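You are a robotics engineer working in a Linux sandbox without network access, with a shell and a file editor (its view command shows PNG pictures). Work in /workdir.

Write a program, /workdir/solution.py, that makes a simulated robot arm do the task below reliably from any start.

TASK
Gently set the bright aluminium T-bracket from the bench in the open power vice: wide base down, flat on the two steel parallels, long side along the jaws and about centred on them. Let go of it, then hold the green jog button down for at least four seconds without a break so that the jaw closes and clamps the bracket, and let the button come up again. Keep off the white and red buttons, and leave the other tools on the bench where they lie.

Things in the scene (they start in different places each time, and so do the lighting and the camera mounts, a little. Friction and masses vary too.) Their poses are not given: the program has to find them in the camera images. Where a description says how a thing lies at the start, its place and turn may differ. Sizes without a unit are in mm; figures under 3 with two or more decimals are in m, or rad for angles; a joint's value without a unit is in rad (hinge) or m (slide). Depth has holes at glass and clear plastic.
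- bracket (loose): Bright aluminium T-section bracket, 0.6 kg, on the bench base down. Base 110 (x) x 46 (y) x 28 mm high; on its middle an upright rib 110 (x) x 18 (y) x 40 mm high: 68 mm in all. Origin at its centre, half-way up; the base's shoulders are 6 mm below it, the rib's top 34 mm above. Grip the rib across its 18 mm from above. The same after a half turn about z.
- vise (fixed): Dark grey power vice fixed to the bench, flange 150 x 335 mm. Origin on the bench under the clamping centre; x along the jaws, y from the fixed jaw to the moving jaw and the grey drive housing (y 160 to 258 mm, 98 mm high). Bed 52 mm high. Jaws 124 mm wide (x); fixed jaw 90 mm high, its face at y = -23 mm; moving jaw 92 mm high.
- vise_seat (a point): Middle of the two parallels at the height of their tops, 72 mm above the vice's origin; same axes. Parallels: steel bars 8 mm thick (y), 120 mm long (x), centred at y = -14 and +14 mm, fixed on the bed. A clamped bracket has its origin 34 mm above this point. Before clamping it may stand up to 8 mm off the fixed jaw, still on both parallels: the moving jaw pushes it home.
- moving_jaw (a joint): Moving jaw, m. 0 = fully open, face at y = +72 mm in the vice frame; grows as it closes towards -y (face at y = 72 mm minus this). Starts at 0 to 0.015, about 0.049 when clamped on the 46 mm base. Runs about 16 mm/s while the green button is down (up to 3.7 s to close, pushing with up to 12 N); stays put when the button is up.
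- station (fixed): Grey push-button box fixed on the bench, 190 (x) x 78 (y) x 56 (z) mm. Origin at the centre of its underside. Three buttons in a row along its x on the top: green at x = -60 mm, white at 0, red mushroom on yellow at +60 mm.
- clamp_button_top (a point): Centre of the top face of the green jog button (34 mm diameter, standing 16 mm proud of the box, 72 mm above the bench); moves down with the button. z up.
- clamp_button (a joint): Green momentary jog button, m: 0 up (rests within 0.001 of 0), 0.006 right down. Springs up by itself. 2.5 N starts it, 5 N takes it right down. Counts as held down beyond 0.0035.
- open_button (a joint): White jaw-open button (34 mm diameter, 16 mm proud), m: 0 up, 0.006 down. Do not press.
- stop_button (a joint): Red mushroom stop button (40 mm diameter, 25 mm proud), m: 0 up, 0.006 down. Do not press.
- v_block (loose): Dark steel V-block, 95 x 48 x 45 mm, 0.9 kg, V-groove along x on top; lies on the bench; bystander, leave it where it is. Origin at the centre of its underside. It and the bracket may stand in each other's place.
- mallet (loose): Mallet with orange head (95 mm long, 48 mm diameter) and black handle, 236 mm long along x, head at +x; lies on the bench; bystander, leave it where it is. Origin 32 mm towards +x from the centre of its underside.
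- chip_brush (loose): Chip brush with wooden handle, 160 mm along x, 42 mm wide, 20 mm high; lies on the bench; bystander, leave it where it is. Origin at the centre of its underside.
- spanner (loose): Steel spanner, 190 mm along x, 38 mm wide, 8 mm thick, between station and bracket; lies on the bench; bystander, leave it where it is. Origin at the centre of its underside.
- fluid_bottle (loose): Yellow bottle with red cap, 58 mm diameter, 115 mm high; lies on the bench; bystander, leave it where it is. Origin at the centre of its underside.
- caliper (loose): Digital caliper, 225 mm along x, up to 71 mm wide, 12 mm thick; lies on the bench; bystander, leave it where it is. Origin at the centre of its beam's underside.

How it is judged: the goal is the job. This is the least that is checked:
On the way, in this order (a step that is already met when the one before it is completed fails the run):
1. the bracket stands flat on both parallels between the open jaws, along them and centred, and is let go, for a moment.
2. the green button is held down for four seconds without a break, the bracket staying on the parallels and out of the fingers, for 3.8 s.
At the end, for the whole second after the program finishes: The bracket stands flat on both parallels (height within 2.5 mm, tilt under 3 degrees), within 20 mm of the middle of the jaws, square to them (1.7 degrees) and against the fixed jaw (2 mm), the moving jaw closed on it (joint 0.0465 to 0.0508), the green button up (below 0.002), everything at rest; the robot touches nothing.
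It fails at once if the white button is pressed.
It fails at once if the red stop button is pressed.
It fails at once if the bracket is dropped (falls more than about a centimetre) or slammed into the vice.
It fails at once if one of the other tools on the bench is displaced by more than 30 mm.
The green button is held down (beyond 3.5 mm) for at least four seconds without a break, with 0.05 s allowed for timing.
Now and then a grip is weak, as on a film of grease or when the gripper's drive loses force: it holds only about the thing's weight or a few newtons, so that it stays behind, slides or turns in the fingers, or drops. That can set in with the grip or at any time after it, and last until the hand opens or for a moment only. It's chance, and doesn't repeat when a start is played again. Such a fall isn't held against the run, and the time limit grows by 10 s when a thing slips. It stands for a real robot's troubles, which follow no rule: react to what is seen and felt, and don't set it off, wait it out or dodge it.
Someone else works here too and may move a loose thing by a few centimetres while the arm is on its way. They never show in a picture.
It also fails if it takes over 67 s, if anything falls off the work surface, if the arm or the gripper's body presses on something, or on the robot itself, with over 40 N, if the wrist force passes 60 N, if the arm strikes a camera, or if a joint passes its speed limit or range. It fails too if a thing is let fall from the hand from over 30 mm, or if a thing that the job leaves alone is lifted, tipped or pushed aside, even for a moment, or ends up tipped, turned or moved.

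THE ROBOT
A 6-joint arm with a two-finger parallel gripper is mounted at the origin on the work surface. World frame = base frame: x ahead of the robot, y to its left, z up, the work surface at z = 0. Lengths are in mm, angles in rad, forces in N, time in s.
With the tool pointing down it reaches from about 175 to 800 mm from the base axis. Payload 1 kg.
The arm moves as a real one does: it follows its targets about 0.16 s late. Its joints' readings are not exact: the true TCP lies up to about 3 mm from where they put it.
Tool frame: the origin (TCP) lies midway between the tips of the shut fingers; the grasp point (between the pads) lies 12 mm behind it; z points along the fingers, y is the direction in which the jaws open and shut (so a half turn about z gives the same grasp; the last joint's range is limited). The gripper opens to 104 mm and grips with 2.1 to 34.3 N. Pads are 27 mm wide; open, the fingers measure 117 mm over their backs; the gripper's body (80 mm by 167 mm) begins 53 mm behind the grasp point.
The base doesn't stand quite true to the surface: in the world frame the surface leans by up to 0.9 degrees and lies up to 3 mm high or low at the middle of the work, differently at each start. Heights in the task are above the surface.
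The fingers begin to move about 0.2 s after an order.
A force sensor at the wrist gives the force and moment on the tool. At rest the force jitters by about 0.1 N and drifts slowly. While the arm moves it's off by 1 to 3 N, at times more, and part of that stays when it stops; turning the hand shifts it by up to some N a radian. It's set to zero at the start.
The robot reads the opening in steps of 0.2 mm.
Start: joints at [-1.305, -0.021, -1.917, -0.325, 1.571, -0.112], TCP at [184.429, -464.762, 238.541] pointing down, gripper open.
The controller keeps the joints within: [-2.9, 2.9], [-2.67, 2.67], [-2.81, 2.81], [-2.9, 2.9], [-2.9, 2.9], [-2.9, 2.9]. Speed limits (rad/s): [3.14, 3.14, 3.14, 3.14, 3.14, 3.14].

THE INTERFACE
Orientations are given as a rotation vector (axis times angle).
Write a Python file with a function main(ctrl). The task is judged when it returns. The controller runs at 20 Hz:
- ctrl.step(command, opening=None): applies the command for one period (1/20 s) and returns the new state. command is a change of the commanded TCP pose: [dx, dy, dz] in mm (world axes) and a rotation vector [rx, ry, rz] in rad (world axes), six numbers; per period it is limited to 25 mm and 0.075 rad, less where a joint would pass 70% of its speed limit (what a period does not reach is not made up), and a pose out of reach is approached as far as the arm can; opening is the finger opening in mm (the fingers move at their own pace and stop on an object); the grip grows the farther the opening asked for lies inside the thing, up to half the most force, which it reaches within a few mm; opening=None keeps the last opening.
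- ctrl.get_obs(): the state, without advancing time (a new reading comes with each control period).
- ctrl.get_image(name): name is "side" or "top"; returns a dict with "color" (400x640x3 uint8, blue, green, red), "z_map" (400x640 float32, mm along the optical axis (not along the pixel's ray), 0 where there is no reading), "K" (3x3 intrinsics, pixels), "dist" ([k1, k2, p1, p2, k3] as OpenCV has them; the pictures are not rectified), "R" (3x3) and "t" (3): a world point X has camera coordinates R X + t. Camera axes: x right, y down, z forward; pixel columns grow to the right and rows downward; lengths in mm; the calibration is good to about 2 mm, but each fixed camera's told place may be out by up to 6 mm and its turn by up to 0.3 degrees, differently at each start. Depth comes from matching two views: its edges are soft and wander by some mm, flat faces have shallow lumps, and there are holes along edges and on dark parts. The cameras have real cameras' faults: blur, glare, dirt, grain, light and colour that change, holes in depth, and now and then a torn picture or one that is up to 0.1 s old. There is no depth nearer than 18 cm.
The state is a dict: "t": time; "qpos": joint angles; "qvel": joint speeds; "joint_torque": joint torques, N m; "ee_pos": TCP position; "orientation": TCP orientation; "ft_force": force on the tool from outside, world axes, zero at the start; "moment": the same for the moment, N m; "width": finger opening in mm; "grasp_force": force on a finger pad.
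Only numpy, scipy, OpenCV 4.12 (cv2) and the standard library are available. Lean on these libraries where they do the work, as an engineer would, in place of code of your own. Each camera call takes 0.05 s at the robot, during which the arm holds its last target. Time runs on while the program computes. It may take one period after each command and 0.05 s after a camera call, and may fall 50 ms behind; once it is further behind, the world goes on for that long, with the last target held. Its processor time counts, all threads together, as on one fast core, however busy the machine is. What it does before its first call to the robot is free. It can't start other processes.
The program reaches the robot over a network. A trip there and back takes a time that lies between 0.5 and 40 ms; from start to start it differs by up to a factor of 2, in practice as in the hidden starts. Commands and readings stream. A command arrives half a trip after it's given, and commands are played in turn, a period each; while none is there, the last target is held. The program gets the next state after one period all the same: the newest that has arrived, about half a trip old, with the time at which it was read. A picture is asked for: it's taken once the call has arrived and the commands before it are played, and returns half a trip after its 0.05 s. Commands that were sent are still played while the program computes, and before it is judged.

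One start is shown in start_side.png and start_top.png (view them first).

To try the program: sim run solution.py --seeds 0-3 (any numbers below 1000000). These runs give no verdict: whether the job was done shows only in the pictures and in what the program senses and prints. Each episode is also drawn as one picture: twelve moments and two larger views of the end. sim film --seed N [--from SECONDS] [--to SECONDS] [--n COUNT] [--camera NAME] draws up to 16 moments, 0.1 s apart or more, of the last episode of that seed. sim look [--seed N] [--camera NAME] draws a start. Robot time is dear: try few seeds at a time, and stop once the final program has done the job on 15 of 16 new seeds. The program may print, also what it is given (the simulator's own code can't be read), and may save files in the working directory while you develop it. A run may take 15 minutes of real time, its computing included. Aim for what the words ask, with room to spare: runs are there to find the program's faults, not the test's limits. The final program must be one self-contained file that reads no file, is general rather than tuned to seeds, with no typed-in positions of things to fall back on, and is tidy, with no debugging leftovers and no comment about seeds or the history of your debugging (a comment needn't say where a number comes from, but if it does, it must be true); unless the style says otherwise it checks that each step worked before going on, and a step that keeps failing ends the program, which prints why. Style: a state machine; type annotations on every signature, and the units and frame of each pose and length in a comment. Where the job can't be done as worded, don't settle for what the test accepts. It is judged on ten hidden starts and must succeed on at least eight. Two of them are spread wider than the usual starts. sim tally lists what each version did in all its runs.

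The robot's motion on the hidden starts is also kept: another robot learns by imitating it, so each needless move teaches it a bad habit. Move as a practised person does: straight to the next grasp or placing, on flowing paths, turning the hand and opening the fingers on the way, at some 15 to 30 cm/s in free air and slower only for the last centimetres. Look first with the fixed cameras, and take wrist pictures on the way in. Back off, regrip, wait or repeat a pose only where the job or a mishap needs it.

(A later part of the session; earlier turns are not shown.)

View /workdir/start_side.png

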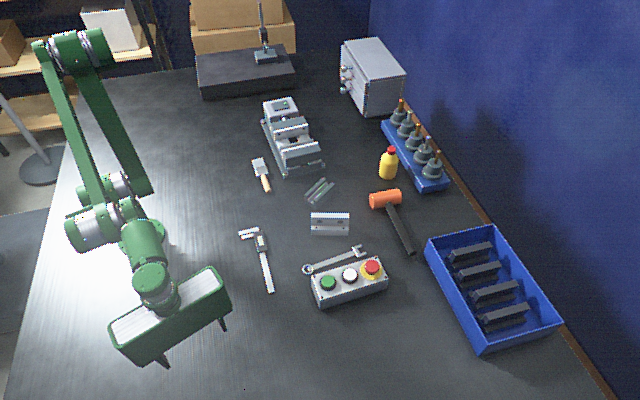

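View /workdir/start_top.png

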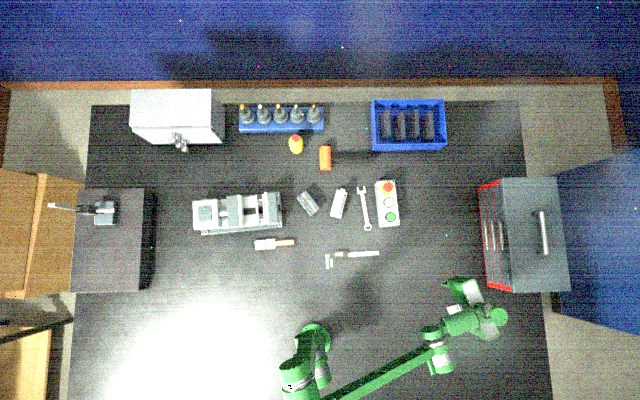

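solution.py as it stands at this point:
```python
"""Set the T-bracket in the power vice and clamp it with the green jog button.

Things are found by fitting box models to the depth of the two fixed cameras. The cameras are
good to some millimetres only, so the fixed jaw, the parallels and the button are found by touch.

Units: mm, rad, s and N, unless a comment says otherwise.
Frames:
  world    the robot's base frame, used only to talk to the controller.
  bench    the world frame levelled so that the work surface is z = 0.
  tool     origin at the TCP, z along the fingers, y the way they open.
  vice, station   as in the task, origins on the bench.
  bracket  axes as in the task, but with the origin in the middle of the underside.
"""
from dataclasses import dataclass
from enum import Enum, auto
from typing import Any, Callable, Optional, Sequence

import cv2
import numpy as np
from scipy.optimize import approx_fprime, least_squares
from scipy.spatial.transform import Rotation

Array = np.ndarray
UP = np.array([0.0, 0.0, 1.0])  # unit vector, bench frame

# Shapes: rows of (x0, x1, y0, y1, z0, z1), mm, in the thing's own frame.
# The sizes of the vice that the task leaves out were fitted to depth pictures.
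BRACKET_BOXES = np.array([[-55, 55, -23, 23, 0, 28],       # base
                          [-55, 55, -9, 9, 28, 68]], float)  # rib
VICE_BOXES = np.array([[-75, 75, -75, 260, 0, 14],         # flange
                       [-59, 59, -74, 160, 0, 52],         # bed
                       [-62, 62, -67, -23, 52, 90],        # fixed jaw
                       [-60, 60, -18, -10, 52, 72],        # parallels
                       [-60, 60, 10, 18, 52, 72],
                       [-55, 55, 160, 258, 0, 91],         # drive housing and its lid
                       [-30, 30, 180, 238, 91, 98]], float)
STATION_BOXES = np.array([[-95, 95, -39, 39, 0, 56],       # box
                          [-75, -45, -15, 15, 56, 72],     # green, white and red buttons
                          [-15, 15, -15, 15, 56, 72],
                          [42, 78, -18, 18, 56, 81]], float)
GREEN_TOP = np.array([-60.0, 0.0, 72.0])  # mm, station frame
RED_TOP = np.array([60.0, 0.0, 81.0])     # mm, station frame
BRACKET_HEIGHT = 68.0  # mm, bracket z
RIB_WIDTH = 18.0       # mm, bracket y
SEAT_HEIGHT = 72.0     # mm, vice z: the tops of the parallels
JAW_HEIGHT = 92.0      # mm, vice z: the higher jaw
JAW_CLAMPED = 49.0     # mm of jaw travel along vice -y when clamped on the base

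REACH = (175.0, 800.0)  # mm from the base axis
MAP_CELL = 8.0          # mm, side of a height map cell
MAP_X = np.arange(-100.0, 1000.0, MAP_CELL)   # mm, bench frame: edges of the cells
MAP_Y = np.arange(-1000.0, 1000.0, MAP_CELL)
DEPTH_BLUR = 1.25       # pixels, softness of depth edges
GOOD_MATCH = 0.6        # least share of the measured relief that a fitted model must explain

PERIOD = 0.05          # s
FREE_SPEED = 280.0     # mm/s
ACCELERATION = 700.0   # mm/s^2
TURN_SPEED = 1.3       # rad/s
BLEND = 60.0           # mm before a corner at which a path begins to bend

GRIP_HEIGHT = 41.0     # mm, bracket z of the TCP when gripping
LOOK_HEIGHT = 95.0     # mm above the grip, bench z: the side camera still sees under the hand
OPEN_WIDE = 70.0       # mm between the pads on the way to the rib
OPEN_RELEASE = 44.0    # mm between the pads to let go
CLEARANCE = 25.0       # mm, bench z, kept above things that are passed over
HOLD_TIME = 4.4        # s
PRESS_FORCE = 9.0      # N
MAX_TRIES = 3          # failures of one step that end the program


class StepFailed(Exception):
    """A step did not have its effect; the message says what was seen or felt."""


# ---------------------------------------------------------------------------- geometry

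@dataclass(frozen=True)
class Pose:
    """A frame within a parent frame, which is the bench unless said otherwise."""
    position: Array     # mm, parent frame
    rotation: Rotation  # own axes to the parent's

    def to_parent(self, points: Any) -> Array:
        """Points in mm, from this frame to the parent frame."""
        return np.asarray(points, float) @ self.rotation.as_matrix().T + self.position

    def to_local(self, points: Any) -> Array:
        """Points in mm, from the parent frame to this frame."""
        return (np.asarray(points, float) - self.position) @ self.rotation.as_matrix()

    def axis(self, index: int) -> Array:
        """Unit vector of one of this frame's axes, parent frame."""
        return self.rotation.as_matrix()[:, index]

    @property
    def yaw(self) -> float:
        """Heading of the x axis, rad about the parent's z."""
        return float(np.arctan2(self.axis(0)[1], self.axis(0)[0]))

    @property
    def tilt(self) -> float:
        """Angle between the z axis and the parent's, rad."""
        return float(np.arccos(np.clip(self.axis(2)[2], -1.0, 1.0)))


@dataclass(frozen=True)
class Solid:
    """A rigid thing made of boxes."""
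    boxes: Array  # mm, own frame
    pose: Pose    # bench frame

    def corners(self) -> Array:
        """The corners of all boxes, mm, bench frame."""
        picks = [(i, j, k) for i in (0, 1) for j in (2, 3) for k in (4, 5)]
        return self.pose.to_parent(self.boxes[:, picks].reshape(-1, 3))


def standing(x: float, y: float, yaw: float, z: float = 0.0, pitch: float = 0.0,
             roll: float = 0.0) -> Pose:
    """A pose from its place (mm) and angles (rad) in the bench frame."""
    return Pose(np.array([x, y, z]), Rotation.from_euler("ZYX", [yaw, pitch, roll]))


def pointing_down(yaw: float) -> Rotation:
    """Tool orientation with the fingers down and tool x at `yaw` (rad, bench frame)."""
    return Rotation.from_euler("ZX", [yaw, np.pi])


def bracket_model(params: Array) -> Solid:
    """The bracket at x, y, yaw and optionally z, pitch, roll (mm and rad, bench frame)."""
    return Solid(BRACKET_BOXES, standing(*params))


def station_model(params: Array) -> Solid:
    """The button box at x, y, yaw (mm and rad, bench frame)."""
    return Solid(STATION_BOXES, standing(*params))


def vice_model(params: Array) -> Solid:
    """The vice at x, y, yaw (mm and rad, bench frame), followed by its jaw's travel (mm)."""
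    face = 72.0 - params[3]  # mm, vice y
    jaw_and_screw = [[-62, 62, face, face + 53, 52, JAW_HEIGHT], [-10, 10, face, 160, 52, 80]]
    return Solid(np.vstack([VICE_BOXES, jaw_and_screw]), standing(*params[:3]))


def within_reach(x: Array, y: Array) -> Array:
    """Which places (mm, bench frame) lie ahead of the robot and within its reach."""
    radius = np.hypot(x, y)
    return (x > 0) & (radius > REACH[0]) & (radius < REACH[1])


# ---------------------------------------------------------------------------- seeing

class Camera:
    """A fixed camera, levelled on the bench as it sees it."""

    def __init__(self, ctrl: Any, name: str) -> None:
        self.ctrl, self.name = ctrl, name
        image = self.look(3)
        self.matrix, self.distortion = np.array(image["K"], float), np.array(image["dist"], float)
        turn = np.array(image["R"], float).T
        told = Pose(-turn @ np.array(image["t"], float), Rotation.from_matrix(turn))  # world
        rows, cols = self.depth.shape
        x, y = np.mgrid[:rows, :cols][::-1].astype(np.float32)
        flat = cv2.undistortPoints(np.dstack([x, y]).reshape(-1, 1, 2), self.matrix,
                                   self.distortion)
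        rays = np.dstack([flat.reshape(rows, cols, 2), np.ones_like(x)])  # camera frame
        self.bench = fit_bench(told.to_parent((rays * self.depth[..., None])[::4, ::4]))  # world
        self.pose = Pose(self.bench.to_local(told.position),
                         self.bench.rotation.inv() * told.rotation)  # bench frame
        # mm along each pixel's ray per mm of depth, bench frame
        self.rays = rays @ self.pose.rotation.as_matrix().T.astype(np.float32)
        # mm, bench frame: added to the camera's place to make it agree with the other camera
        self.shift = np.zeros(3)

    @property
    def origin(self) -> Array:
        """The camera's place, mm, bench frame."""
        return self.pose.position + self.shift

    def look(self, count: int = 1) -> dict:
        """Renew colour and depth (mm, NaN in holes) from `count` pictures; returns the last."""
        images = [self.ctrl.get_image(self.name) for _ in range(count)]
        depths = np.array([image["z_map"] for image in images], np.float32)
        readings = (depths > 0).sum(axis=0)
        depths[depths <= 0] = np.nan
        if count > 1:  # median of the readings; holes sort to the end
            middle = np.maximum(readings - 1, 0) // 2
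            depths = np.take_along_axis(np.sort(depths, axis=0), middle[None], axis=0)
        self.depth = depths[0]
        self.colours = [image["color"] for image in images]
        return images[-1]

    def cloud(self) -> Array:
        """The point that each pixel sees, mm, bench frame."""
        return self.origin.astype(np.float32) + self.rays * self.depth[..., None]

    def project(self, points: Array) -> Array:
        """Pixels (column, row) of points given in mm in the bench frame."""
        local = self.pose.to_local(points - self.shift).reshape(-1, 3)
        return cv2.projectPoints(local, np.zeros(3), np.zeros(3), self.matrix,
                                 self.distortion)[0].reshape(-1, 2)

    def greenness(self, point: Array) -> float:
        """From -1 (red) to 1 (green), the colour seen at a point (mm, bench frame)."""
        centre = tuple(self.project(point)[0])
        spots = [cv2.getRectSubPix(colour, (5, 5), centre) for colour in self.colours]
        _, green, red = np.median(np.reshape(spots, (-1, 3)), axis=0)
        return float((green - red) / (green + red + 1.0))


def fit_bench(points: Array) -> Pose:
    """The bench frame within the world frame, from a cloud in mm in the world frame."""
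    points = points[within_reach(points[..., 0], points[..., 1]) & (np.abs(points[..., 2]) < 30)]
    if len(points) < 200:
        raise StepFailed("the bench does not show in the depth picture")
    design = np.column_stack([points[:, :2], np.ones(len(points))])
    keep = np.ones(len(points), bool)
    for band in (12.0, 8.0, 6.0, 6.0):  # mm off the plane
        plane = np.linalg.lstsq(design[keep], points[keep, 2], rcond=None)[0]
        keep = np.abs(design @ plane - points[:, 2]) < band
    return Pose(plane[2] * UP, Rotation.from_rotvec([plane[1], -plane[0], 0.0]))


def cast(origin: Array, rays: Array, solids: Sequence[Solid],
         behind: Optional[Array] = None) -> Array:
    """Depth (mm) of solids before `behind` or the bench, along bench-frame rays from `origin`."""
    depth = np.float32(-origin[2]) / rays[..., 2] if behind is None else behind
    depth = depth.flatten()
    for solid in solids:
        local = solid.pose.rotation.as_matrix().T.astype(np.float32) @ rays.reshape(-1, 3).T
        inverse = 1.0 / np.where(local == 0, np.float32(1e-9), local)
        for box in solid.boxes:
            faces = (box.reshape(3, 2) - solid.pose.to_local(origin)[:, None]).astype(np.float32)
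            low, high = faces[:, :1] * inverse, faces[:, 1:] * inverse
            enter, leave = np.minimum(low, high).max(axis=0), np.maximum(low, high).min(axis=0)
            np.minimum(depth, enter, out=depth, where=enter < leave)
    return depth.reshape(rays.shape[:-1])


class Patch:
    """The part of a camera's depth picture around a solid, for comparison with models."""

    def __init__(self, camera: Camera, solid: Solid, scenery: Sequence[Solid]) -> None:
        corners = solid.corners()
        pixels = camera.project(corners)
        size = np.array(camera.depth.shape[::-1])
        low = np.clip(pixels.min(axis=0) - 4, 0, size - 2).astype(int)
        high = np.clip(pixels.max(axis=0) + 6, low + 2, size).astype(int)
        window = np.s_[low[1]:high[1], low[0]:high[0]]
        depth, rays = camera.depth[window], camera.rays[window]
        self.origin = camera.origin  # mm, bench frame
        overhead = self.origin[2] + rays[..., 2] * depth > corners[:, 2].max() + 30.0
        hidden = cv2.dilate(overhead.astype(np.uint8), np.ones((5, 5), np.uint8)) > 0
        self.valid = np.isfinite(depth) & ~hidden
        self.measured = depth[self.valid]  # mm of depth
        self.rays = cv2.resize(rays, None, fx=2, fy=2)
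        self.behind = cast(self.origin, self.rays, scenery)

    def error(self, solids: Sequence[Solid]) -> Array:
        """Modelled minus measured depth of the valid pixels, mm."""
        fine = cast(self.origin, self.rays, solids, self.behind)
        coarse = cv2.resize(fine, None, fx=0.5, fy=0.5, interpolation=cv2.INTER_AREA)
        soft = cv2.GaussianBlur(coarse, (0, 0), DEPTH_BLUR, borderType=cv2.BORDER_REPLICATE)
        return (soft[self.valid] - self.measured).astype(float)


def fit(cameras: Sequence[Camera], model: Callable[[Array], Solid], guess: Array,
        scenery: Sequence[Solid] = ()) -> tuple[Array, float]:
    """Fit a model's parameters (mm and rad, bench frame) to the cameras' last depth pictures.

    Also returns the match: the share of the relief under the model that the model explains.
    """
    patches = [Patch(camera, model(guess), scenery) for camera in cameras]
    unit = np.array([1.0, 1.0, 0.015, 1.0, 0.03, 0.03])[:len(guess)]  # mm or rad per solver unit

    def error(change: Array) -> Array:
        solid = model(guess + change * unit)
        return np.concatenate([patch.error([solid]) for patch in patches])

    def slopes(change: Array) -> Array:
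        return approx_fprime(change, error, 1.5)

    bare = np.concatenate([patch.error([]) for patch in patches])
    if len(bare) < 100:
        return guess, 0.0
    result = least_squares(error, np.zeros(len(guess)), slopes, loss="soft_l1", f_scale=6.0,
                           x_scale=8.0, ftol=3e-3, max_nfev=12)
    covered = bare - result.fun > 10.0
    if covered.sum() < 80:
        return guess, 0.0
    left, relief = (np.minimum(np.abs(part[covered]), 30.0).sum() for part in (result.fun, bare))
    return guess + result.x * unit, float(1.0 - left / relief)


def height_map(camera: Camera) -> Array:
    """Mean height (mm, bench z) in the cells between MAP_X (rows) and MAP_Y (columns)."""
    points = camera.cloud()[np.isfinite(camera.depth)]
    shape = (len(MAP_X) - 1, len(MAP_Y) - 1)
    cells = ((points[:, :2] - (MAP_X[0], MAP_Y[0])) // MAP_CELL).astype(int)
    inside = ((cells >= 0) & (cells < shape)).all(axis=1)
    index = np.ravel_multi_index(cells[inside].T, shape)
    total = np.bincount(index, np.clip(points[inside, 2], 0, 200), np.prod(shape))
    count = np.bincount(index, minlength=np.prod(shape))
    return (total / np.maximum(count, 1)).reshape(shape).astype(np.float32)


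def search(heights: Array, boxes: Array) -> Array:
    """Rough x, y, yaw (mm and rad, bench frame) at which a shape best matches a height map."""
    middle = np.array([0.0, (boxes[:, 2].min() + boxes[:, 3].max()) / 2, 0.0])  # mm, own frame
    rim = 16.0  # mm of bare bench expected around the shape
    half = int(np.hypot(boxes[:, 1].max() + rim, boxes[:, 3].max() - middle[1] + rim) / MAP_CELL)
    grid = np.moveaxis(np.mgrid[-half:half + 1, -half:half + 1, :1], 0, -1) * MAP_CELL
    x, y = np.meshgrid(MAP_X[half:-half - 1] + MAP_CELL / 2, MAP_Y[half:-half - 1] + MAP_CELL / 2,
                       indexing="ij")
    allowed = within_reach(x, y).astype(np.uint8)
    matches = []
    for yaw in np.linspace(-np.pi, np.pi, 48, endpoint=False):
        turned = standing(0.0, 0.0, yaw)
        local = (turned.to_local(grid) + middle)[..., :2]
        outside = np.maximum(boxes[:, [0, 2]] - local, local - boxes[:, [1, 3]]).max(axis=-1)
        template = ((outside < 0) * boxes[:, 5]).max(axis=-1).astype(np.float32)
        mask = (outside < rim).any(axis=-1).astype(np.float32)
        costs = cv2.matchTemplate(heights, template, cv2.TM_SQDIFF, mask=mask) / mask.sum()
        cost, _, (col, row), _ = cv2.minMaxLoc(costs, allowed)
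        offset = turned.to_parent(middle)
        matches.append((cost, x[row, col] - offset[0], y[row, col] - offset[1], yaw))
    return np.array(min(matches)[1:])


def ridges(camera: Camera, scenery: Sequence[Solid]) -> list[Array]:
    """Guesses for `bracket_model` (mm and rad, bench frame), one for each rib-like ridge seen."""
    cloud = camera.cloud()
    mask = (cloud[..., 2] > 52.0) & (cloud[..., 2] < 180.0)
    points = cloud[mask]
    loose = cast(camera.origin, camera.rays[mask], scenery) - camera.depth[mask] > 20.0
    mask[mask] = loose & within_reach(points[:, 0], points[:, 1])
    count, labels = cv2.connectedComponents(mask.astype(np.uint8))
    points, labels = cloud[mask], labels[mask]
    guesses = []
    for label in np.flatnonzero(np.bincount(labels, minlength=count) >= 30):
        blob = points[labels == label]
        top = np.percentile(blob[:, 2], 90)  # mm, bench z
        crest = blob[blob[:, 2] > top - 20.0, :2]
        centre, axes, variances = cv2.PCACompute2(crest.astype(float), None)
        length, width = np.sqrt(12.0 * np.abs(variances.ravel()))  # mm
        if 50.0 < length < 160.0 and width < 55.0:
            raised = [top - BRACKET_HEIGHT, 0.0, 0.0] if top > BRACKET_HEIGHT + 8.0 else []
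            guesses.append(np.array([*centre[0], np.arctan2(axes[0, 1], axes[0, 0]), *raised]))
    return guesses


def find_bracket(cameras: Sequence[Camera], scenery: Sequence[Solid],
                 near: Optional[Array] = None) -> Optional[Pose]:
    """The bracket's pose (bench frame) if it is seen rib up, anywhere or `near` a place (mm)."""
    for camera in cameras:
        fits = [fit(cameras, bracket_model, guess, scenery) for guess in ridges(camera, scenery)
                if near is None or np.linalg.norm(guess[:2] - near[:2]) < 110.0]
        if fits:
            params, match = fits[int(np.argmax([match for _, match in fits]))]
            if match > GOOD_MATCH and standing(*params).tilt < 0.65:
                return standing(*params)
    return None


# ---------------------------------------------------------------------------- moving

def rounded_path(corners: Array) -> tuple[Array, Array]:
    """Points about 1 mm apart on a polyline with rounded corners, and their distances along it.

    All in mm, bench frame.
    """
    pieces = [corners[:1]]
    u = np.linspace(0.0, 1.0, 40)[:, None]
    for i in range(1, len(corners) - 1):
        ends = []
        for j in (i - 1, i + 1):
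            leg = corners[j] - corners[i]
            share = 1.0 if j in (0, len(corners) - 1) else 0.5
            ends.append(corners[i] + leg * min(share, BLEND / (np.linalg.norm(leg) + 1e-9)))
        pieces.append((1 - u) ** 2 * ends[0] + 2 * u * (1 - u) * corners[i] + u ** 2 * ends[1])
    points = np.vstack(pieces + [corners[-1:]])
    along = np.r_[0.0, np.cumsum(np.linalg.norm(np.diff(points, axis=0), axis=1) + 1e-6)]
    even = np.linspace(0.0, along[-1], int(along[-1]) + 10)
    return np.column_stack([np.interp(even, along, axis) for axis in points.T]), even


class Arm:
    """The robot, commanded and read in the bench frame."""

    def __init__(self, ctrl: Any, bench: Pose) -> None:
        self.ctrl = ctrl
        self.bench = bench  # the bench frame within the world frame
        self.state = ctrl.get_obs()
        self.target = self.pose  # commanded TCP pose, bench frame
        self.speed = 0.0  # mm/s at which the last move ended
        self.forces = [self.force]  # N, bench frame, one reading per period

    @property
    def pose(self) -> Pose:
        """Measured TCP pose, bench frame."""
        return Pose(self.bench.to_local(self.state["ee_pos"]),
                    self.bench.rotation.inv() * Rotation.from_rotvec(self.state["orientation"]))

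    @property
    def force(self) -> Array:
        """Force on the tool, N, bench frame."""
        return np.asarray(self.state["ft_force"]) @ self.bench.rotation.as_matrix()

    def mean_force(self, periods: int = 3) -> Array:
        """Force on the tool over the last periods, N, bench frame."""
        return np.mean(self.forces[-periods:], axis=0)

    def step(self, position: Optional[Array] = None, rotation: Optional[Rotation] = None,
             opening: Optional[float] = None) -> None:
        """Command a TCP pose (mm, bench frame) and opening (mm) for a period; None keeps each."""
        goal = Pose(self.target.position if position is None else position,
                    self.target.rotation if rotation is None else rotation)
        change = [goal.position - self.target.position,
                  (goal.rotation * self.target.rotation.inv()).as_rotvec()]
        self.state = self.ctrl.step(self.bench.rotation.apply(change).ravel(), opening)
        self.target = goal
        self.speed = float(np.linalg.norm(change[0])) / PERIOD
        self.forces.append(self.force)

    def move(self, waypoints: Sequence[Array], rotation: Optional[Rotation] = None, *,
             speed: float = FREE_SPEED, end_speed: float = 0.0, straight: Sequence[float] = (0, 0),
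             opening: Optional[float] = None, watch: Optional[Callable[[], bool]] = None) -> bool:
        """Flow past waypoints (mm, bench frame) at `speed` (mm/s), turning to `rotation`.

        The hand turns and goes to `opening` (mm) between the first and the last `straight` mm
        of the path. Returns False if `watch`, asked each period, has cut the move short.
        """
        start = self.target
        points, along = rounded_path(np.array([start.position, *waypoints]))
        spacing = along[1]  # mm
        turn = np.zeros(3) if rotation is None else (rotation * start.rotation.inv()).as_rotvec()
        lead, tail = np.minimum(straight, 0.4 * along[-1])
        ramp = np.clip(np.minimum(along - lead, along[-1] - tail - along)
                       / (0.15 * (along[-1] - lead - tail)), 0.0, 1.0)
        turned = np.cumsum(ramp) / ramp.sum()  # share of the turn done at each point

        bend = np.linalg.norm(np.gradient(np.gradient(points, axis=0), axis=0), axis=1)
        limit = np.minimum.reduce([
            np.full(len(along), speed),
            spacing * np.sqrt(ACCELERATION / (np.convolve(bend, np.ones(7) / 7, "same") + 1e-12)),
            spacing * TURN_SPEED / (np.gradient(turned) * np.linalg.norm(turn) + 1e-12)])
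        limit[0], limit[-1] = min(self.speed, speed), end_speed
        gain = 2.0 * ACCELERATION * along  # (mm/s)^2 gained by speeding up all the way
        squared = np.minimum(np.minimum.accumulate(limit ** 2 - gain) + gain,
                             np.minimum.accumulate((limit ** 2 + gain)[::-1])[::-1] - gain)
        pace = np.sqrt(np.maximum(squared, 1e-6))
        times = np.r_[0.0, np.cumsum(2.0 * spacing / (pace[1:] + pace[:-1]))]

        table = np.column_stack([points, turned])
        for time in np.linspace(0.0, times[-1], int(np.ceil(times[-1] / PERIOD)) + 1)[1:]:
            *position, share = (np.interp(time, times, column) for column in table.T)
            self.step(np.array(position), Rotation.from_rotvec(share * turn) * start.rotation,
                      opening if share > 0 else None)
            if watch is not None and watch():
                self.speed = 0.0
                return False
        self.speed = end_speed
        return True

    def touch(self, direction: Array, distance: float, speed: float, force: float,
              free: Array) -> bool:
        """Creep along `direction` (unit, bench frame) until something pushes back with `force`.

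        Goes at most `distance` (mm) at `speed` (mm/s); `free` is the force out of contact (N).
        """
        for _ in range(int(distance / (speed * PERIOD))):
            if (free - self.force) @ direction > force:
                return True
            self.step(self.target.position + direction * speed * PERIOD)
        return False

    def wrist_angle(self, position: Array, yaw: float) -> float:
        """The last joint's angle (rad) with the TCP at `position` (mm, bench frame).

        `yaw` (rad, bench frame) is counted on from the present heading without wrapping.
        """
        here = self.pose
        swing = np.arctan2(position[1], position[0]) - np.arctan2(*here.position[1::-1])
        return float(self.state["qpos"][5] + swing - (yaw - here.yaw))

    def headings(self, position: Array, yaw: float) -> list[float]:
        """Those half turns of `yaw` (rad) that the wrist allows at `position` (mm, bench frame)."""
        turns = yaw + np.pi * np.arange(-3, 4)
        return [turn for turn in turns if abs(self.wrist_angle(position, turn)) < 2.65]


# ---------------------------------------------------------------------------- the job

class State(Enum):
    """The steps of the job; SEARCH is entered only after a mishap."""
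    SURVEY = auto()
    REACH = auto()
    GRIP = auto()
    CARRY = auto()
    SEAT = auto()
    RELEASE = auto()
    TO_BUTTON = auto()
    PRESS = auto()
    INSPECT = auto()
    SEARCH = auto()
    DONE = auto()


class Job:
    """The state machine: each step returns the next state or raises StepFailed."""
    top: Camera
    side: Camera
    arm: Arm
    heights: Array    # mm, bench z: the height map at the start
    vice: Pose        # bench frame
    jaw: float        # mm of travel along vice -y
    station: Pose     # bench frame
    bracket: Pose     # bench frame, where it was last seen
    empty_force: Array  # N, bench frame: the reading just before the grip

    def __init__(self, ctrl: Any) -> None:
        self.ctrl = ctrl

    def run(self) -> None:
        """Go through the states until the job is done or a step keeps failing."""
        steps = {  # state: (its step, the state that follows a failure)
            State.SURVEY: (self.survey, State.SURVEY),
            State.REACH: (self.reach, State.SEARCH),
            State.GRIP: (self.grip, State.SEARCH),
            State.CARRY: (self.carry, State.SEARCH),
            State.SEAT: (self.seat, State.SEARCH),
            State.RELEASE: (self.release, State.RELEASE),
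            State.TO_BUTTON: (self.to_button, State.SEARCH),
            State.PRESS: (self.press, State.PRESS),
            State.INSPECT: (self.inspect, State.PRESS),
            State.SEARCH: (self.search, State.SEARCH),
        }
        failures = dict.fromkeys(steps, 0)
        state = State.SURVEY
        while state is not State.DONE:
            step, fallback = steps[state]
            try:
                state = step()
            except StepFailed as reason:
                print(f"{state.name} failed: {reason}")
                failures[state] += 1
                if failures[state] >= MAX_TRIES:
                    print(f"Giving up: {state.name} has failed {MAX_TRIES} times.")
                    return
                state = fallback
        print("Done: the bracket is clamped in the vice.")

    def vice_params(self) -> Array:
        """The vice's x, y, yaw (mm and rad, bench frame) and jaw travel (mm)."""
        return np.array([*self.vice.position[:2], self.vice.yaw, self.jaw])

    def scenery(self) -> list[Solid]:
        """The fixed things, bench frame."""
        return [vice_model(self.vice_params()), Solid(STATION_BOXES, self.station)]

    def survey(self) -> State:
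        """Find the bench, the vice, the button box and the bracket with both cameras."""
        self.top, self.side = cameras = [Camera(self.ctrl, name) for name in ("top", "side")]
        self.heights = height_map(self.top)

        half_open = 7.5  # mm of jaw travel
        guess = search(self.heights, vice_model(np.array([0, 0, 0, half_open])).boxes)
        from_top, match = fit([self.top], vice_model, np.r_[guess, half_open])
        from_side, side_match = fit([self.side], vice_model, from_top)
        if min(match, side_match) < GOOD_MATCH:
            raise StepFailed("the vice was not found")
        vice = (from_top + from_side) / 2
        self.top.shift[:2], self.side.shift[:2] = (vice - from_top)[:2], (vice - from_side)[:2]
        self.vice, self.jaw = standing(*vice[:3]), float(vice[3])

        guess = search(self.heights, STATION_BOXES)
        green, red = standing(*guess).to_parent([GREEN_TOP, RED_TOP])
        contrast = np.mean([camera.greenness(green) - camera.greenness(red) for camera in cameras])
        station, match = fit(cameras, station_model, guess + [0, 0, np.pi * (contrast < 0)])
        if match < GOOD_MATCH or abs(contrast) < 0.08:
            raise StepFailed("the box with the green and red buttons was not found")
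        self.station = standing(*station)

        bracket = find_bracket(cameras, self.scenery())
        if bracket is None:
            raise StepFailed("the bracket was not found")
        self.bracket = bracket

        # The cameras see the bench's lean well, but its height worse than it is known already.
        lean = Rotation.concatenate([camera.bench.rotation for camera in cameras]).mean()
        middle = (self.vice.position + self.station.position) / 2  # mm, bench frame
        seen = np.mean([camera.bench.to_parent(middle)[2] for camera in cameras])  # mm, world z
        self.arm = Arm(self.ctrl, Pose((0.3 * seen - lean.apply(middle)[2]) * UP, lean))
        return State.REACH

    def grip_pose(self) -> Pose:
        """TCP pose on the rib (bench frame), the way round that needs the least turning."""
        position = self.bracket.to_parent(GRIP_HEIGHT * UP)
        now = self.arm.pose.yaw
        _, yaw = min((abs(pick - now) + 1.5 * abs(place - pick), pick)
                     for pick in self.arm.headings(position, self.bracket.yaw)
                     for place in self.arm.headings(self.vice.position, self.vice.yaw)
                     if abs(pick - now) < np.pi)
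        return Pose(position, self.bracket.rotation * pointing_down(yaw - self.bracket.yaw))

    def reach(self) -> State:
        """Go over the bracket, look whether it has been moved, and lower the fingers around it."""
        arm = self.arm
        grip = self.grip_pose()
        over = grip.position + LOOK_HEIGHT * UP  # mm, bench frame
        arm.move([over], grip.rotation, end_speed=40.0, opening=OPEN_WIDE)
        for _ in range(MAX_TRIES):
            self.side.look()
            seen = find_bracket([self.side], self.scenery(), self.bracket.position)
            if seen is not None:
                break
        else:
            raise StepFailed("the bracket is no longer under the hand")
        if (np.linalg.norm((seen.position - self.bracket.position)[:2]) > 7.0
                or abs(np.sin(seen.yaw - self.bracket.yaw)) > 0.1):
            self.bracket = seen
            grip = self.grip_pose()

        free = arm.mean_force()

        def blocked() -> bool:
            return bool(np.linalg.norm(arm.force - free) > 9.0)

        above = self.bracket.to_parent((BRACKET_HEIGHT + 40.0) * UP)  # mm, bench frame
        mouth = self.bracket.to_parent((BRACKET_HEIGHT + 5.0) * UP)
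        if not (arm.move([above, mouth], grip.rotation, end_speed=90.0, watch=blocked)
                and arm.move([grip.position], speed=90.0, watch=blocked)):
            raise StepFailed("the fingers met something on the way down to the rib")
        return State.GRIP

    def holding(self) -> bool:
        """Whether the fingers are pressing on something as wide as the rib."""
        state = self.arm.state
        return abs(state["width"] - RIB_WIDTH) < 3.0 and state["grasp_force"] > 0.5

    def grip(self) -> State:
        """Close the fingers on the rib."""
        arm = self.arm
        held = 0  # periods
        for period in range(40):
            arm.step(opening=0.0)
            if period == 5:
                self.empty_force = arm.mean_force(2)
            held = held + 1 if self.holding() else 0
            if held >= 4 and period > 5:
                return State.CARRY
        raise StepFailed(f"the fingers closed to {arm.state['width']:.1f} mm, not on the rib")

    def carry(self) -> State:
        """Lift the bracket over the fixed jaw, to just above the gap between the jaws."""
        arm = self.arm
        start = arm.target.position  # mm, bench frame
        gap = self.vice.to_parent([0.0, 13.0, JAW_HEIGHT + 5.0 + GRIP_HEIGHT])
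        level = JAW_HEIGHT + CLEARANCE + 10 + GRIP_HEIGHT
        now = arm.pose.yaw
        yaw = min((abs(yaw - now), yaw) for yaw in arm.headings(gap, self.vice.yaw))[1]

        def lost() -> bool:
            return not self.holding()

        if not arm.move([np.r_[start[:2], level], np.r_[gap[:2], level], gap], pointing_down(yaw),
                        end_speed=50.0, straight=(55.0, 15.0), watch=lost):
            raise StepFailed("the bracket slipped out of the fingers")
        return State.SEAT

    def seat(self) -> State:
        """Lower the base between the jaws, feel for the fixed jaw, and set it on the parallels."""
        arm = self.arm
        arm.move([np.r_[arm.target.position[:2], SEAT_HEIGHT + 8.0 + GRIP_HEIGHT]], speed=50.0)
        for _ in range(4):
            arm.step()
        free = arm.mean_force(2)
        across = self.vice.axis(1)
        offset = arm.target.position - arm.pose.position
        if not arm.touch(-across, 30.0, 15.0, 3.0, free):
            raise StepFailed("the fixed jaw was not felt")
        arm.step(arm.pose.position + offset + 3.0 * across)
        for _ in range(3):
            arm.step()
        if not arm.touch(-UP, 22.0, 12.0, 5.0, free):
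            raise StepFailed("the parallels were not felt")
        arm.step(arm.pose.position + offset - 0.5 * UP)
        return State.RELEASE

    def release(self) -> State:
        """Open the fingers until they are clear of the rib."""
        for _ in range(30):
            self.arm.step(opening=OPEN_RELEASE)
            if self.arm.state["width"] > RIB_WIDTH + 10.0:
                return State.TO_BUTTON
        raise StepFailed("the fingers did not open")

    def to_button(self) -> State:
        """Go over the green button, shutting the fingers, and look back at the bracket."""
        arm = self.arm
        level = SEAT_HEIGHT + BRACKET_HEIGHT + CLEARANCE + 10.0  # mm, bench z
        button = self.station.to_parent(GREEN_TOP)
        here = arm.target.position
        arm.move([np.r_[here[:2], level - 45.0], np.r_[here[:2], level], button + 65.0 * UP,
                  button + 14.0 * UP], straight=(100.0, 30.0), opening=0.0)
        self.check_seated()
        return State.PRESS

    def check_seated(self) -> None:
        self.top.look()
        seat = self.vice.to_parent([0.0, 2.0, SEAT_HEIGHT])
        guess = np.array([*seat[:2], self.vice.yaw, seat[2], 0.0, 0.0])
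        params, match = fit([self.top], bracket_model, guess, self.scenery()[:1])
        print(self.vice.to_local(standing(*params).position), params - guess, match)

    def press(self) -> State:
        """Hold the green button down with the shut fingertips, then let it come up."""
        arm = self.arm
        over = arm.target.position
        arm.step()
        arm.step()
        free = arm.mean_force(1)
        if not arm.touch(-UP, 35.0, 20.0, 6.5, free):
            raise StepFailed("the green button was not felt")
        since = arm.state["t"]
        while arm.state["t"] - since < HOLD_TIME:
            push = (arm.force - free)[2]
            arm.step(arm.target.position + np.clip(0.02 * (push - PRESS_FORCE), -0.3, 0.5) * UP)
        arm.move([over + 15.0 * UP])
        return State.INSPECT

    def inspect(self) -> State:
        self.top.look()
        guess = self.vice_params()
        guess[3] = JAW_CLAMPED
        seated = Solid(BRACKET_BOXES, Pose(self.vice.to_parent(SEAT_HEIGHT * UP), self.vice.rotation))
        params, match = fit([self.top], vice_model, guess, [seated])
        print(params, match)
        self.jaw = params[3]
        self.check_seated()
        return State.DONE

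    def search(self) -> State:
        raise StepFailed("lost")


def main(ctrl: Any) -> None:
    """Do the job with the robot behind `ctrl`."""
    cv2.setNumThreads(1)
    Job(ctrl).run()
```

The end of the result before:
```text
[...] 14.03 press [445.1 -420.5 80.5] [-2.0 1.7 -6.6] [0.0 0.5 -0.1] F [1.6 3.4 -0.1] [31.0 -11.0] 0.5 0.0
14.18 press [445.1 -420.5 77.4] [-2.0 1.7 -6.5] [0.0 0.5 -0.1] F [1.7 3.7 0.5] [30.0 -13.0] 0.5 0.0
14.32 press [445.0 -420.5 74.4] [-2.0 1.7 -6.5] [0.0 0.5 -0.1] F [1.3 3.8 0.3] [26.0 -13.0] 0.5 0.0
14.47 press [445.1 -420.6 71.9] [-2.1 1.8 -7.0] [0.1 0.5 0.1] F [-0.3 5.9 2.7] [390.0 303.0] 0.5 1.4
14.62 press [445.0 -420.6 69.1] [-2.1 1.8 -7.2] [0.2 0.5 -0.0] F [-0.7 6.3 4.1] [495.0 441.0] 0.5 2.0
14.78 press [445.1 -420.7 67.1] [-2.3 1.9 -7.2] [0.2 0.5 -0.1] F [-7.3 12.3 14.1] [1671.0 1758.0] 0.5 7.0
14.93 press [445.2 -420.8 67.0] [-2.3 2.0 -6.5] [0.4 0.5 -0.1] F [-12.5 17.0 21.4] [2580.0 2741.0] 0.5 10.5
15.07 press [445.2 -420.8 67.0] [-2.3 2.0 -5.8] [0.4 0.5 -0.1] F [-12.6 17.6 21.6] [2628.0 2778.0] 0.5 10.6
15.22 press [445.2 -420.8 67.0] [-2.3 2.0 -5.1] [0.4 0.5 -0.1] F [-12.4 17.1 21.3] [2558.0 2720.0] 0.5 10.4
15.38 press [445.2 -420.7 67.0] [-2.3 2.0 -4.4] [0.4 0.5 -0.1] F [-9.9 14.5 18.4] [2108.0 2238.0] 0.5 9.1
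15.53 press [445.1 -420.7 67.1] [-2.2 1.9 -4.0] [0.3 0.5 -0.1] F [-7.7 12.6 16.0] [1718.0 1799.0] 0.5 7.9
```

```bash
cd /workdir; python3 - <<'E'
s=open('solution.py').read()
def rep(a,b):
    global s
    assert s.count(a)==1,a
    s=s.replace(a,b)
def between(a,b,new):
    global s
    i=s.index(a);j=s.index(b,i);s=s[:i]+new+s[j:]
rep("PERIOD = 0.05 ","""START_TCP = np.array([184.429, -464.762, 238.541])  # mm, world frame: the arm's first target
SENSOR_HEIGHT = 193.0  # mm along tool -z from the TCP to the force sensor
PERIOD = 0.05 """)
rep("""        self.target = self.pose  # commanded TCP pose, bench frame
""","""        # Commands add to the controller's first target, which the first reading misses a little.
        first = Pose(np.asarray(self.state["ee_pos"]),
                     Rotation.from_rotvec(self.state["orientation"]))  # world frame
        if np.linalg.norm(first.position - START_TCP) < 8.0:
            first = Pose(START_TCP, pointing_down(first.yaw))
        self.target = first.seen_from(bench)  # commanded TCP pose, bench frame
""")
rep("""        return Pose(self.bench.to_local(self.state["ee_pos"]),
                    self.bench.rotation.inv() * Rotation.from_rotvec(self.state["orientation"]))
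""","""        turn = Rotation.from_rotvec(self.state["orientation"])
        return Pose(self.state["ee_pos"], turn).seen_from(self.bench)
""")
rep("""Pose(self.bench.to_local(told.position),
                         self.bench.rotation.inv() * told.rotation)  # bench frame""","told.seen_from(self.bench)  # bench frame")
rep("""    def axis(self""",'''    def seen_from(self, frame: "Pose") -> "Pose":
        """This pose (mm, rad) within another frame that has the same parent."""
        return Pose(frame.to_local(self.position), frame.rotation.inv() * self.rotation)

    def axis(self''')
rep("OPEN_RELEASE = 44.0    # mm between the pads to let go","OPEN_NARROW = 44.0     # mm between the pads just before and after the grip")
s=s.replace("OPEN_RELEASE","OPEN_NARROW")
rep("CLEARANCE = 25.0       # mm, bench z, kept above things that are passed over","""CLEARANCE = 32.0       # mm, bench z, kept above things that are passed over
ENTRY_GAP = 14.0       # mm, vice y, between the base and the fixed jaw on the way down""")
between("    def touch(","    def wrist_angle",'''    def wait(self, periods: int) -> None:
        """Hold the target for some periods."""
        for _ in range(periods):
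            self.step()

    def shift(self, position: Array, periods: int) -> None:
        """Move the target evenly to a nearby position (mm, bench frame)."""
        for point in np.linspace(self.target.position, position, periods + 1)[1:]:
            self.step(point)

    def pushed(self, direction: Array, free: Array) -> float:
        """Lasting force (N) along a unit vector, beyond the `free` reading; both bench frame."""
        return float(np.min((self.forces[-2:] - free) @ direction))

    def creep(self, direction: Array, distance: float, speed: float,
              felt: Callable[[], bool]) -> bool:
        """Go along a unit vector (bench frame) at `speed` (mm/s) until something is `felt`.

        Returns False if nothing was felt within `distance` (mm).
        """
        for _ in range(int(distance / (speed * PERIOD))):
            if felt():
                return True
            self.step(self.target.position + direction * speed * PERIOD)
        return felt()

''')
rep("    def mean_force(",'''    @property
    def moment(self) -> Array:
        """Moment on the tool about the force sensor, N mm, bench frame."""
        return 1000.0 * np.asarray(self.state["moment"]) @ self.bench.rotation.as_matrix()

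    def mean_force(''')
rep("    empty_force: Array  # N, bench frame: the reading just before the grip\n","")
rep("""        self.ctrl = ctrl

    def run""","""        self.ctrl = ctrl
        self.entry_gap = ENTRY_GAP  # mm, vice y

    def run""")
rep("arm.move([grip.position], speed=90.0, watch=blocked)","arm.move([grip.position], speed=90.0, opening=OPEN_NARROW, watch=blocked)")
rep("    def search(self)","    def search(self)")
s=s.replace("def search(heights","def best_place(heights").replace("= search(self.heights","= best_place(heights").replace("self.heights = ","heights = ")
rep("    heights: Array    # mm, bench z: the height map at the start\n","")
between("    def grip(self)","def main(",'''    def keep_hold(self) -> bool:
        """Raise if the bracket has left the fingers; otherwise False, so that a move goes on."""
        if self.arm.state["width"] < RIB_WIDTH - 3.0:
            raise StepFailed("the bracket slipped out of the fingers")
        return False

    def grip(self) -> State:
        """Close the fingers gently on the rib."""
        held = 0  # periods
        for period in range(1, 25):
            self.arm.step(opening=max(OPEN_NARROW - 4.0 * period, 0.0))
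            held = held + 1 if self.holding() else 0
            if held >= 3:
                return State.CARRY
        raise StepFailed(f"the fingers closed to {self.arm.state['width']:.1f} mm, not on the rib")

    def carry(self) -> State:
        """Lift the bracket over the fixed jaw, to just above the gap between the jaws."""
        arm = self.arm
        start = arm.target  # bench frame
        gap = self.vice.to_parent([0.0, self.entry_gap, JAW_HEIGHT + 8.0 + GRIP_HEIGHT])  # mm
        level = max(JAW_HEIGHT + GRIP_HEIGHT, start.position[2]) + CLEARANCE  # mm, bench z
        _, yaw = min((abs(yaw - start.yaw), yaw) for yaw in arm.headings(gap, self.vice.yaw))
        arm.move([at_height(start.position, level), at_height(gap, level), gap], pointing_down(yaw),
                 end_speed=45.0, straight=(70.0, 15.0), opening=0.0, watch=self.keep_hold)
        return State.SEAT

    def seat(self) -> State:
        """Lower the base between the jaws, feel for the fixed jaw, and set it on the parallels."""
        arm = self.arm
        across = self.vice.axis(1)  # unit vector, bench frame
        seated = SEAT_HEIGHT + GRIP_HEIGHT  # mm, bench z of the TCP
        free = arm.mean_force(8)  # N, bench frame

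        def landed() -> bool:
            return self.keep_hold() or arm.pushed(UP, free) > 3.0

        def at_jaw() -> bool:
            return self.keep_hold() or arm.pushed(across, free) > 2.0

        def flat() -> bool:
            """Whether the parallels carry the base about its middle, and not just at one end."""
            lever = -(SENSOR_HEIGHT + GRIP_HEIGHT) * UP  # mm, bench frame: sensor to underside
            tipping = (arm.moment - free_moment - np.cross(lever, arm.force - free)) @ across
            support = arm.pushed(UP, free)  # N
            off_middle = abs(tipping) / max((arm.force - free)[2], 1.0)  # mm, vice x
            return self.keep_hold() or support > 14.0 or (support > 4.5 and off_middle < 35.0)

        if not arm.move([at_height(arm.target.position, seated + 8.0)], speed=45.0, watch=landed):
            # The bracket hangs lower than it was gripped: take it off the parallels again.
            arm.shift(at_height(arm.target.position, arm.pose.position[2] + 4.0), 1)
            arm.wait(6)
        arm.wait(2)
        free, free_moment = arm.mean_force(), arm.moment
        if not arm.creep(-across, self.entry_gap + 20.0, 16.0, at_jaw):
            self.entry_gap = ENTRY_GAP + 10.0
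            raise StepFailed("the fixed jaw was not felt")
        arm.shift(at_height(arm.pose.position + 2.5 * across, arm.target.position[2] - 2.0), 4)
        if not arm.creep(-UP, arm.target.position[2] - seated + 14.0, 12.0, flat):
            raise StepFailed("the parallels were not felt")
        arm.shift(at_height(arm.target.position, arm.pose.position[2] - 0.5), 1)
        return State.RELEASE

    def release(self) -> State:
        """Open the fingers until they are clear of the rib."""
        for _ in range(30):
            self.arm.step(opening=OPEN_NARROW)
            if self.arm.state["width"] > RIB_WIDTH + 6.0:
                return State.TO_BUTTON
        raise StepFailed("the fingers did not open")

    def is_seated(self, bracket: Pose) -> bool:
        """Whether a bracket seen at this pose (bench frame) stands properly on the parallels."""
        local = bracket.seen_from(self.vice)
        x, y, z = local.position  # mm, vice frame
        return bool(abs(x) < 15.0 and abs(y) < 8.5 and abs(z - SEAT_HEIGHT) < 7.0
                    and local.tilt < 0.2 and abs(np.sin(local.yaw)) < 0.1)

    def check_seated(self) -> None:
        """Raise unless the top camera shows the bracket on the parallels."""
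        x, y, z = self.vice.to_parent([0.0, 2.0, SEAT_HEIGHT])  # mm, bench frame
        guess = np.array([x, y, self.vice.yaw, z, 0.0, 0.0])
        for cameras, count in (([self.top], 1), ([self.top, self.side], 3)):
            for camera in cameras:
                camera.look(count)
            params, match = fit(cameras, bracket_model, guess, self.scenery()[:1])
            if match > GOOD_MATCH and self.is_seated(standing(*params)):
                return
        raise StepFailed("the bracket is not seen standing properly on the parallels")

    def to_button(self) -> State:
        """Go over the green button, shutting the fingers, and look back at the bracket."""
        here = self.arm.target  # bench frame
        level = max(SEAT_HEIGHT + BRACKET_HEIGHT + CLEARANCE, here.position[2])  # mm, bench z
        button = self.station.to_parent(GREEN_TOP)  # mm, bench frame
        rise = [at_height(here.position, z) for z in (level - 45.0, level) if z > here.position[2]]
        self.arm.move([*rise, button + 65.0 * UP, button + 10.0 * UP], pointing_down(here.yaw),
                      end_speed=20.0, straight=(100.0, 30.0), opening=0.0)
        self.check_seated()
        return State.PRESS

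    def press(self) -> State:
        """Hold the green button down with the shut fingertips, then let it come up."""
        arm = self.arm
        button = self.station.to_parent(GREEN_TOP)  # mm, bench frame
        arm.shift(arm.target.position - 2.0 * UP, 2)
        free = arm.mean_force(2)  # N, bench frame

        def touched() -> bool:
            return arm.pushed(UP, free) > 1.8

        def right_down() -> bool:
            return arm.pushed(UP, free) > 6.0

        try:
            if not (arm.creep(-UP, arm.target.position[2] - button[2] + 14.0, 18.0, touched)
                    and arm.creep(-UP, 14.0, 5.0, right_down)):
                raise StepFailed("the green button was not felt")
            began = since = arm.state["t"]  # s
            while arm.state["t"] - since < HOLD_TIME:
                push = (arm.force - free)[2]  # N
                if push < 5.0:
                    since = arm.state["t"]
                if since - began > HOLD_TIME:
                    raise StepFailed("the green button could not be kept down")
                arm.step(arm.target.position + 0.015 * (push - PRESS_FORCE) * UP)
        finally:
            arm.move([button + 20.0 * UP], speed=120.0)
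            arm.wait(3)
        return State.INSPECT

    def inspect(self) -> State:
        """See that the jaw has closed on the seated bracket."""
        self.top.look(3)
        clamped = Pose(self.vice.to_parent(SEAT_HEIGHT * UP), self.vice.rotation)  # bench frame
        guess = np.r_[self.vice_params()[:3], JAW_CLAMPED]
        params, match = fit([self.top], vice_model, guess, [Solid(BRACKET_BOXES, clamped)])
        self.jaw = float(params[3])
        if match < GOOD_MATCH or abs(self.jaw - JAW_CLAMPED) > 8.0:
            raise StepFailed(f"the jaw is seen at {self.jaw:.0f} mm, not closed on the base")
        self.check_seated()
        return State.DONE

    def search(self) -> State:
        """After a mishap, get the hand clear and find the bracket again."""
        arm = self.arm
        if self.holding():
            return State.CARRY
        here = arm.pose  # bench frame
        arm.shift(here.position, 3)
        at_vice = np.linalg.norm(self.vice.to_local(here.position)[:2]) < 110.0
        level = GRIP_HEIGHT + LOOK_HEIGHT + (JAW_HEIGHT if at_vice else 0.0)  # mm, bench z
        above = at_height(here.position, max(level, here.position[2] + 5.0))  # mm, bench frame
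        # Over the button box, the arm hides neither the vice nor the way to it from the top camera.
        aside = at_height(0.75 * self.station.position, 240.0)  # mm, bench frame
        for place, cameras in ((above, [self.side]), (aside, [self.top, self.side])):
            arm.move([place], pointing_down(here.yaw), opening=OPEN_WIDE)
            for camera in cameras:
                camera.look(3)
            bracket = find_bracket(cameras, self.scenery())
            if bracket is not None:
                self.bracket = bracket
                return State.TO_BUTTON if self.is_seated(bracket) else State.REACH
        raise StepFailed("the bracket is not seen anywhere with its rib up")


''')
rep("def pointing_down",'''def at_height(point: Array, z: float) -> Array:
    """The point at height `z` above or below a point (mm, bench frame)."""
    return np.array([point[0], point[1], z])


def pointing_down''')
open('solution.py','w').write(s)
E
cat solution.py devtail.py > dev.py; sim run dev.py --seeds 2-7
```

```text
seed 2: ran (21.32 s, 0.47 s of it while the program computed)
  peaks (forces smoothed over 0.04 s; joint_speed as a share of its limit): {'wrist_N': 17.06, 'joint_speed': 0.43}; upsets: ['bracket was moved 19 mm at 2.9 s']
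  printed:
    0.00 survey 
          ['top', 'side'] bracket_model [529.11 -31.59   0.75] 0.85 
          ['top', 'side'] bracket_model [ 264.18 -710.72    0.02  146.03   -0.14    0.65] 0.46 [-212.55 -975.79  146.03]
    1.00 reach 
          ['side'] bracket_model [546.69 -39.03   0.78] 0.83 
    4.45 grip 
    5.15 carry 
    7.20 seat 
    10.10 release [  2.06  -0.35 115.12]
    10.40 to_button 
          ['top'] bracket_model [480.08 265.89   0.01  71.24   0.03  -0.03] 0.80 [ 0.28  1.49 71.24]
    13.34 press 
    19.64 inspect 
          ['top'] vice_model [481.02 264.     0.    46.15] 0.86 
          ['top'] bracket_model [476.98 265.6    0.05  73.22   0.08  -0.01] 0.83 [-2.82  1.19 73.22]
    Done: the bracket is clamped in the vice.
    log 516637
seed 3: ran (21.13 s, 0.49 s of it while the program computed)
  peaks (forces smoothed over 0.04 s; joint_speed as a share of its limit): {'wrist_N': 15.34, 'joint_speed': 0.19}; upsets: ['bracket was moved 25 mm at 2.6 s']
  printed:
    0.00 survey 
          ['top', 'side'] bracket_model [591.3  -18.18  -0.46] 0.79 
          ['top', 'side'] bracket_model [ 268.32 -709.23    0.05  141.59   -0.17    0.65] 0.46 [-324.62 -886.99  141.59]
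    0.98 reach 
          ['side'] bracket_model [577.54   2.13  -0.47] 0.80 
    4.74 grip 
    5.39 carry 
    7.04 seat 
    9.84 release [  2.2    4.16 113.96]
    10.14 to_button 
          ['top'] bracket_model [562.94 193.68   0.07  70.15  -0.03  -0.01] 0.81 [ 3.11  4.44 70.15]
    12.93 press 
    19.48 inspect 
          ['top'] vice_model [560.13 189.55   0.03  46.87] 0.86 
          ['top'] bracket_model [562.24 190.31   0.06  67.8   -0.02  -0.05] 0.83 [ 2.29  1.1  67.8 ]
    Done: the bracket is clamped in the vice.
    log 506919
seed 4: ran (20.57 s, 0.47 s of it while the program computed)
  peaks (forces smoothed over 0.04 s; joint_speed as a share of its limit): {'wrist_N': 13.77, 'joint_speed': 0.28}
  printed:
    0.00 survey 
          ['top', 'side'] bracket_model [ 423.81 -104.78    0.26] 0.86 
    0.99 reach 
          ['side'] bracket_model [ 423.42 -102.74    0.26] 0.88 
    3.94 grip 
    4.64 carry 
    6.59 seat 
    9.69 release [  1.35   0.82 113.45]
    9.99 to_button 
          ['top'] bracket_model [569.23 138.51  -0.04  72.31  -0.06  -0.03] 0.84 [-0.73  1.15 72.31]
    12.83 press 
    18.88 inspect 
          ['top'] vice_model [569.66 138.15  -0.06  48.13] 0.86 
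          ['top'] bracket_model [568.83 137.25  -0.05  70.47   0.    -0.02] 0.84 [-1.05 -0.13 70.47]
    Done: the bracket is clamped in the vice.
    log 522931
seed 5: ran (21.76 s, 0.52 s of it while the program computed)
  peaks (forces smoothed over 0.04 s; joint_speed as a share of its limit): {'wrist_N': 16.28, 'joint_speed': 0.2}
  printed:
    0.00 survey 
          ['top', 'side'] bracket_model [583.81 -31.78  -0.14] 0.77 
    1.01 reach 
          ['side'] bracket_model [583.83 -28.96  -0.19] 0.81 
    4.67 grip 
    5.37 carry 
    7.42 seat 
    10.52 release [  1.66   2.18 112.96]
    10.82 to_button 
          ['top'] bracket_model [544.97 273.19  -0.11  72.08  -0.07  -0.04] 0.78 [ 1.92  1.84 72.08]
    13.80 press 
    20.10 inspect 
          ['top'] vice_model [542.66 271.36  -0.1   49.65] 0.86 
          ['top'] bracket_model [544.87 272.83  -0.06  71.43  -0.03   0.  ] 0.88 [ 1.86  1.47 71.43]
    Done: the bracket is clamped in the vice.
    log 494921
seed 6: ran (21.55 s, 0.45 s of it while the program computed)
  peaks (forces smoothed over 0.04 s; joint_speed as a share of its limit): {'wrist_N': 14.81, 'joint_speed': 0.44}
  printed:
    0.00 survey 
          ['top', 'side'] bracket_model [695.22  -5.72   0.87] 0.82 
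          ['top', 'side'] bracket_model [ 268.66 -711.08    0.06  143.69   -0.21    0.67] 0.48 [-178.23 -913.44  143.69]
    0.97 reach 
          ['side'] bracket_model [695.55  -4.23   0.88] 0.83 
    4.83 grip 
    5.53 carry 
    7.47 seat 
    10.53 release [  2.38   1.43 113.61]
    10.82 to_button 
          ['top'] bracket_model [490.8  193.72  -0.04  71.22   0.01  -0.07] 0.85 [-0.08  1.04 71.22]
    13.62 press 
    19.87 inspect 
          ['top'] vice_model [490.64 192.84  -0.05  46.37] 0.86 
          ['top'] bracket_model [490.12 193.1   -0.04  71.19   0.02  -0.01] 0.88 [-0.74  0.38 71.19]
    Done: the bracket is clamped in the vice.
    log 512480
seed 7: ran (27.42 s, 0.49 s of it while the program computed)
  peaks (forces smoothed over 0.04 s; joint_speed as a share of its limit): {'wrist_N': 14.82, 'joint_speed': 0.34}
  printed:
    0.00 survey 
          ['top', 'side'] bracket_model [501.03 -78.94   0.49] 0.83 
    0.97 reach 
          ['side'] bracket_model [502.04 -79.97   0.5 ] 0.80 
    4.34 grip 
    5.04 carry 
    CARRY failed: the bracket slipped out of the fingers
    5.54 search 
          ['side'] bracket_model [516.24 -43.49   0.76  63.81  -0.86   1.82] 0.44 [ -28.11 -222.33   63.81]
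          ['top', 'side'] bracket_model [497.79 -76.97   0.43] 0.87 
    8.21 reach 
          ['side'] bracket_model [499.5  -77.01   0.51] 0.76 
    10.40 grip 
    11.10 carry 
    13.00 seat 
    16.15 release [  2.    -0.05 113.29]
    16.45 to_button 
          ['top'] bracket_model [566.17 175.69  -0.07  71.29   0.03  -0.07] 0.85 [-2.41  0.99 71.29]
    19.44 press 
    25.69 inspect 
          ['top'] vice_model [567.21 174.21  -0.12  46.68] 0.88 
          ['top'] bracket_model [569.92 175.05  -0.07  71.91  -0.02  -0.05] 0.87 [ 1.38  0.76 71.91]
    Done: the bracket is clamped in the vice.
    log 497758
seed 2 drawn, picture: /workdir/pics/film_14_2.png
seed 3 drawn, picture: /workdir/pics/film_14_3.png
seed 4 drawn, picture: /workdir/pics/film_14_4.png
seed 5 drawn, picture: /workdir/pics/film_14_5.png
seed 6 drawn, picture: /workdir/pics/film_14_6.png
seed 7 drawn, picture: /workdir/pics/film_14_7.png
6 run
```

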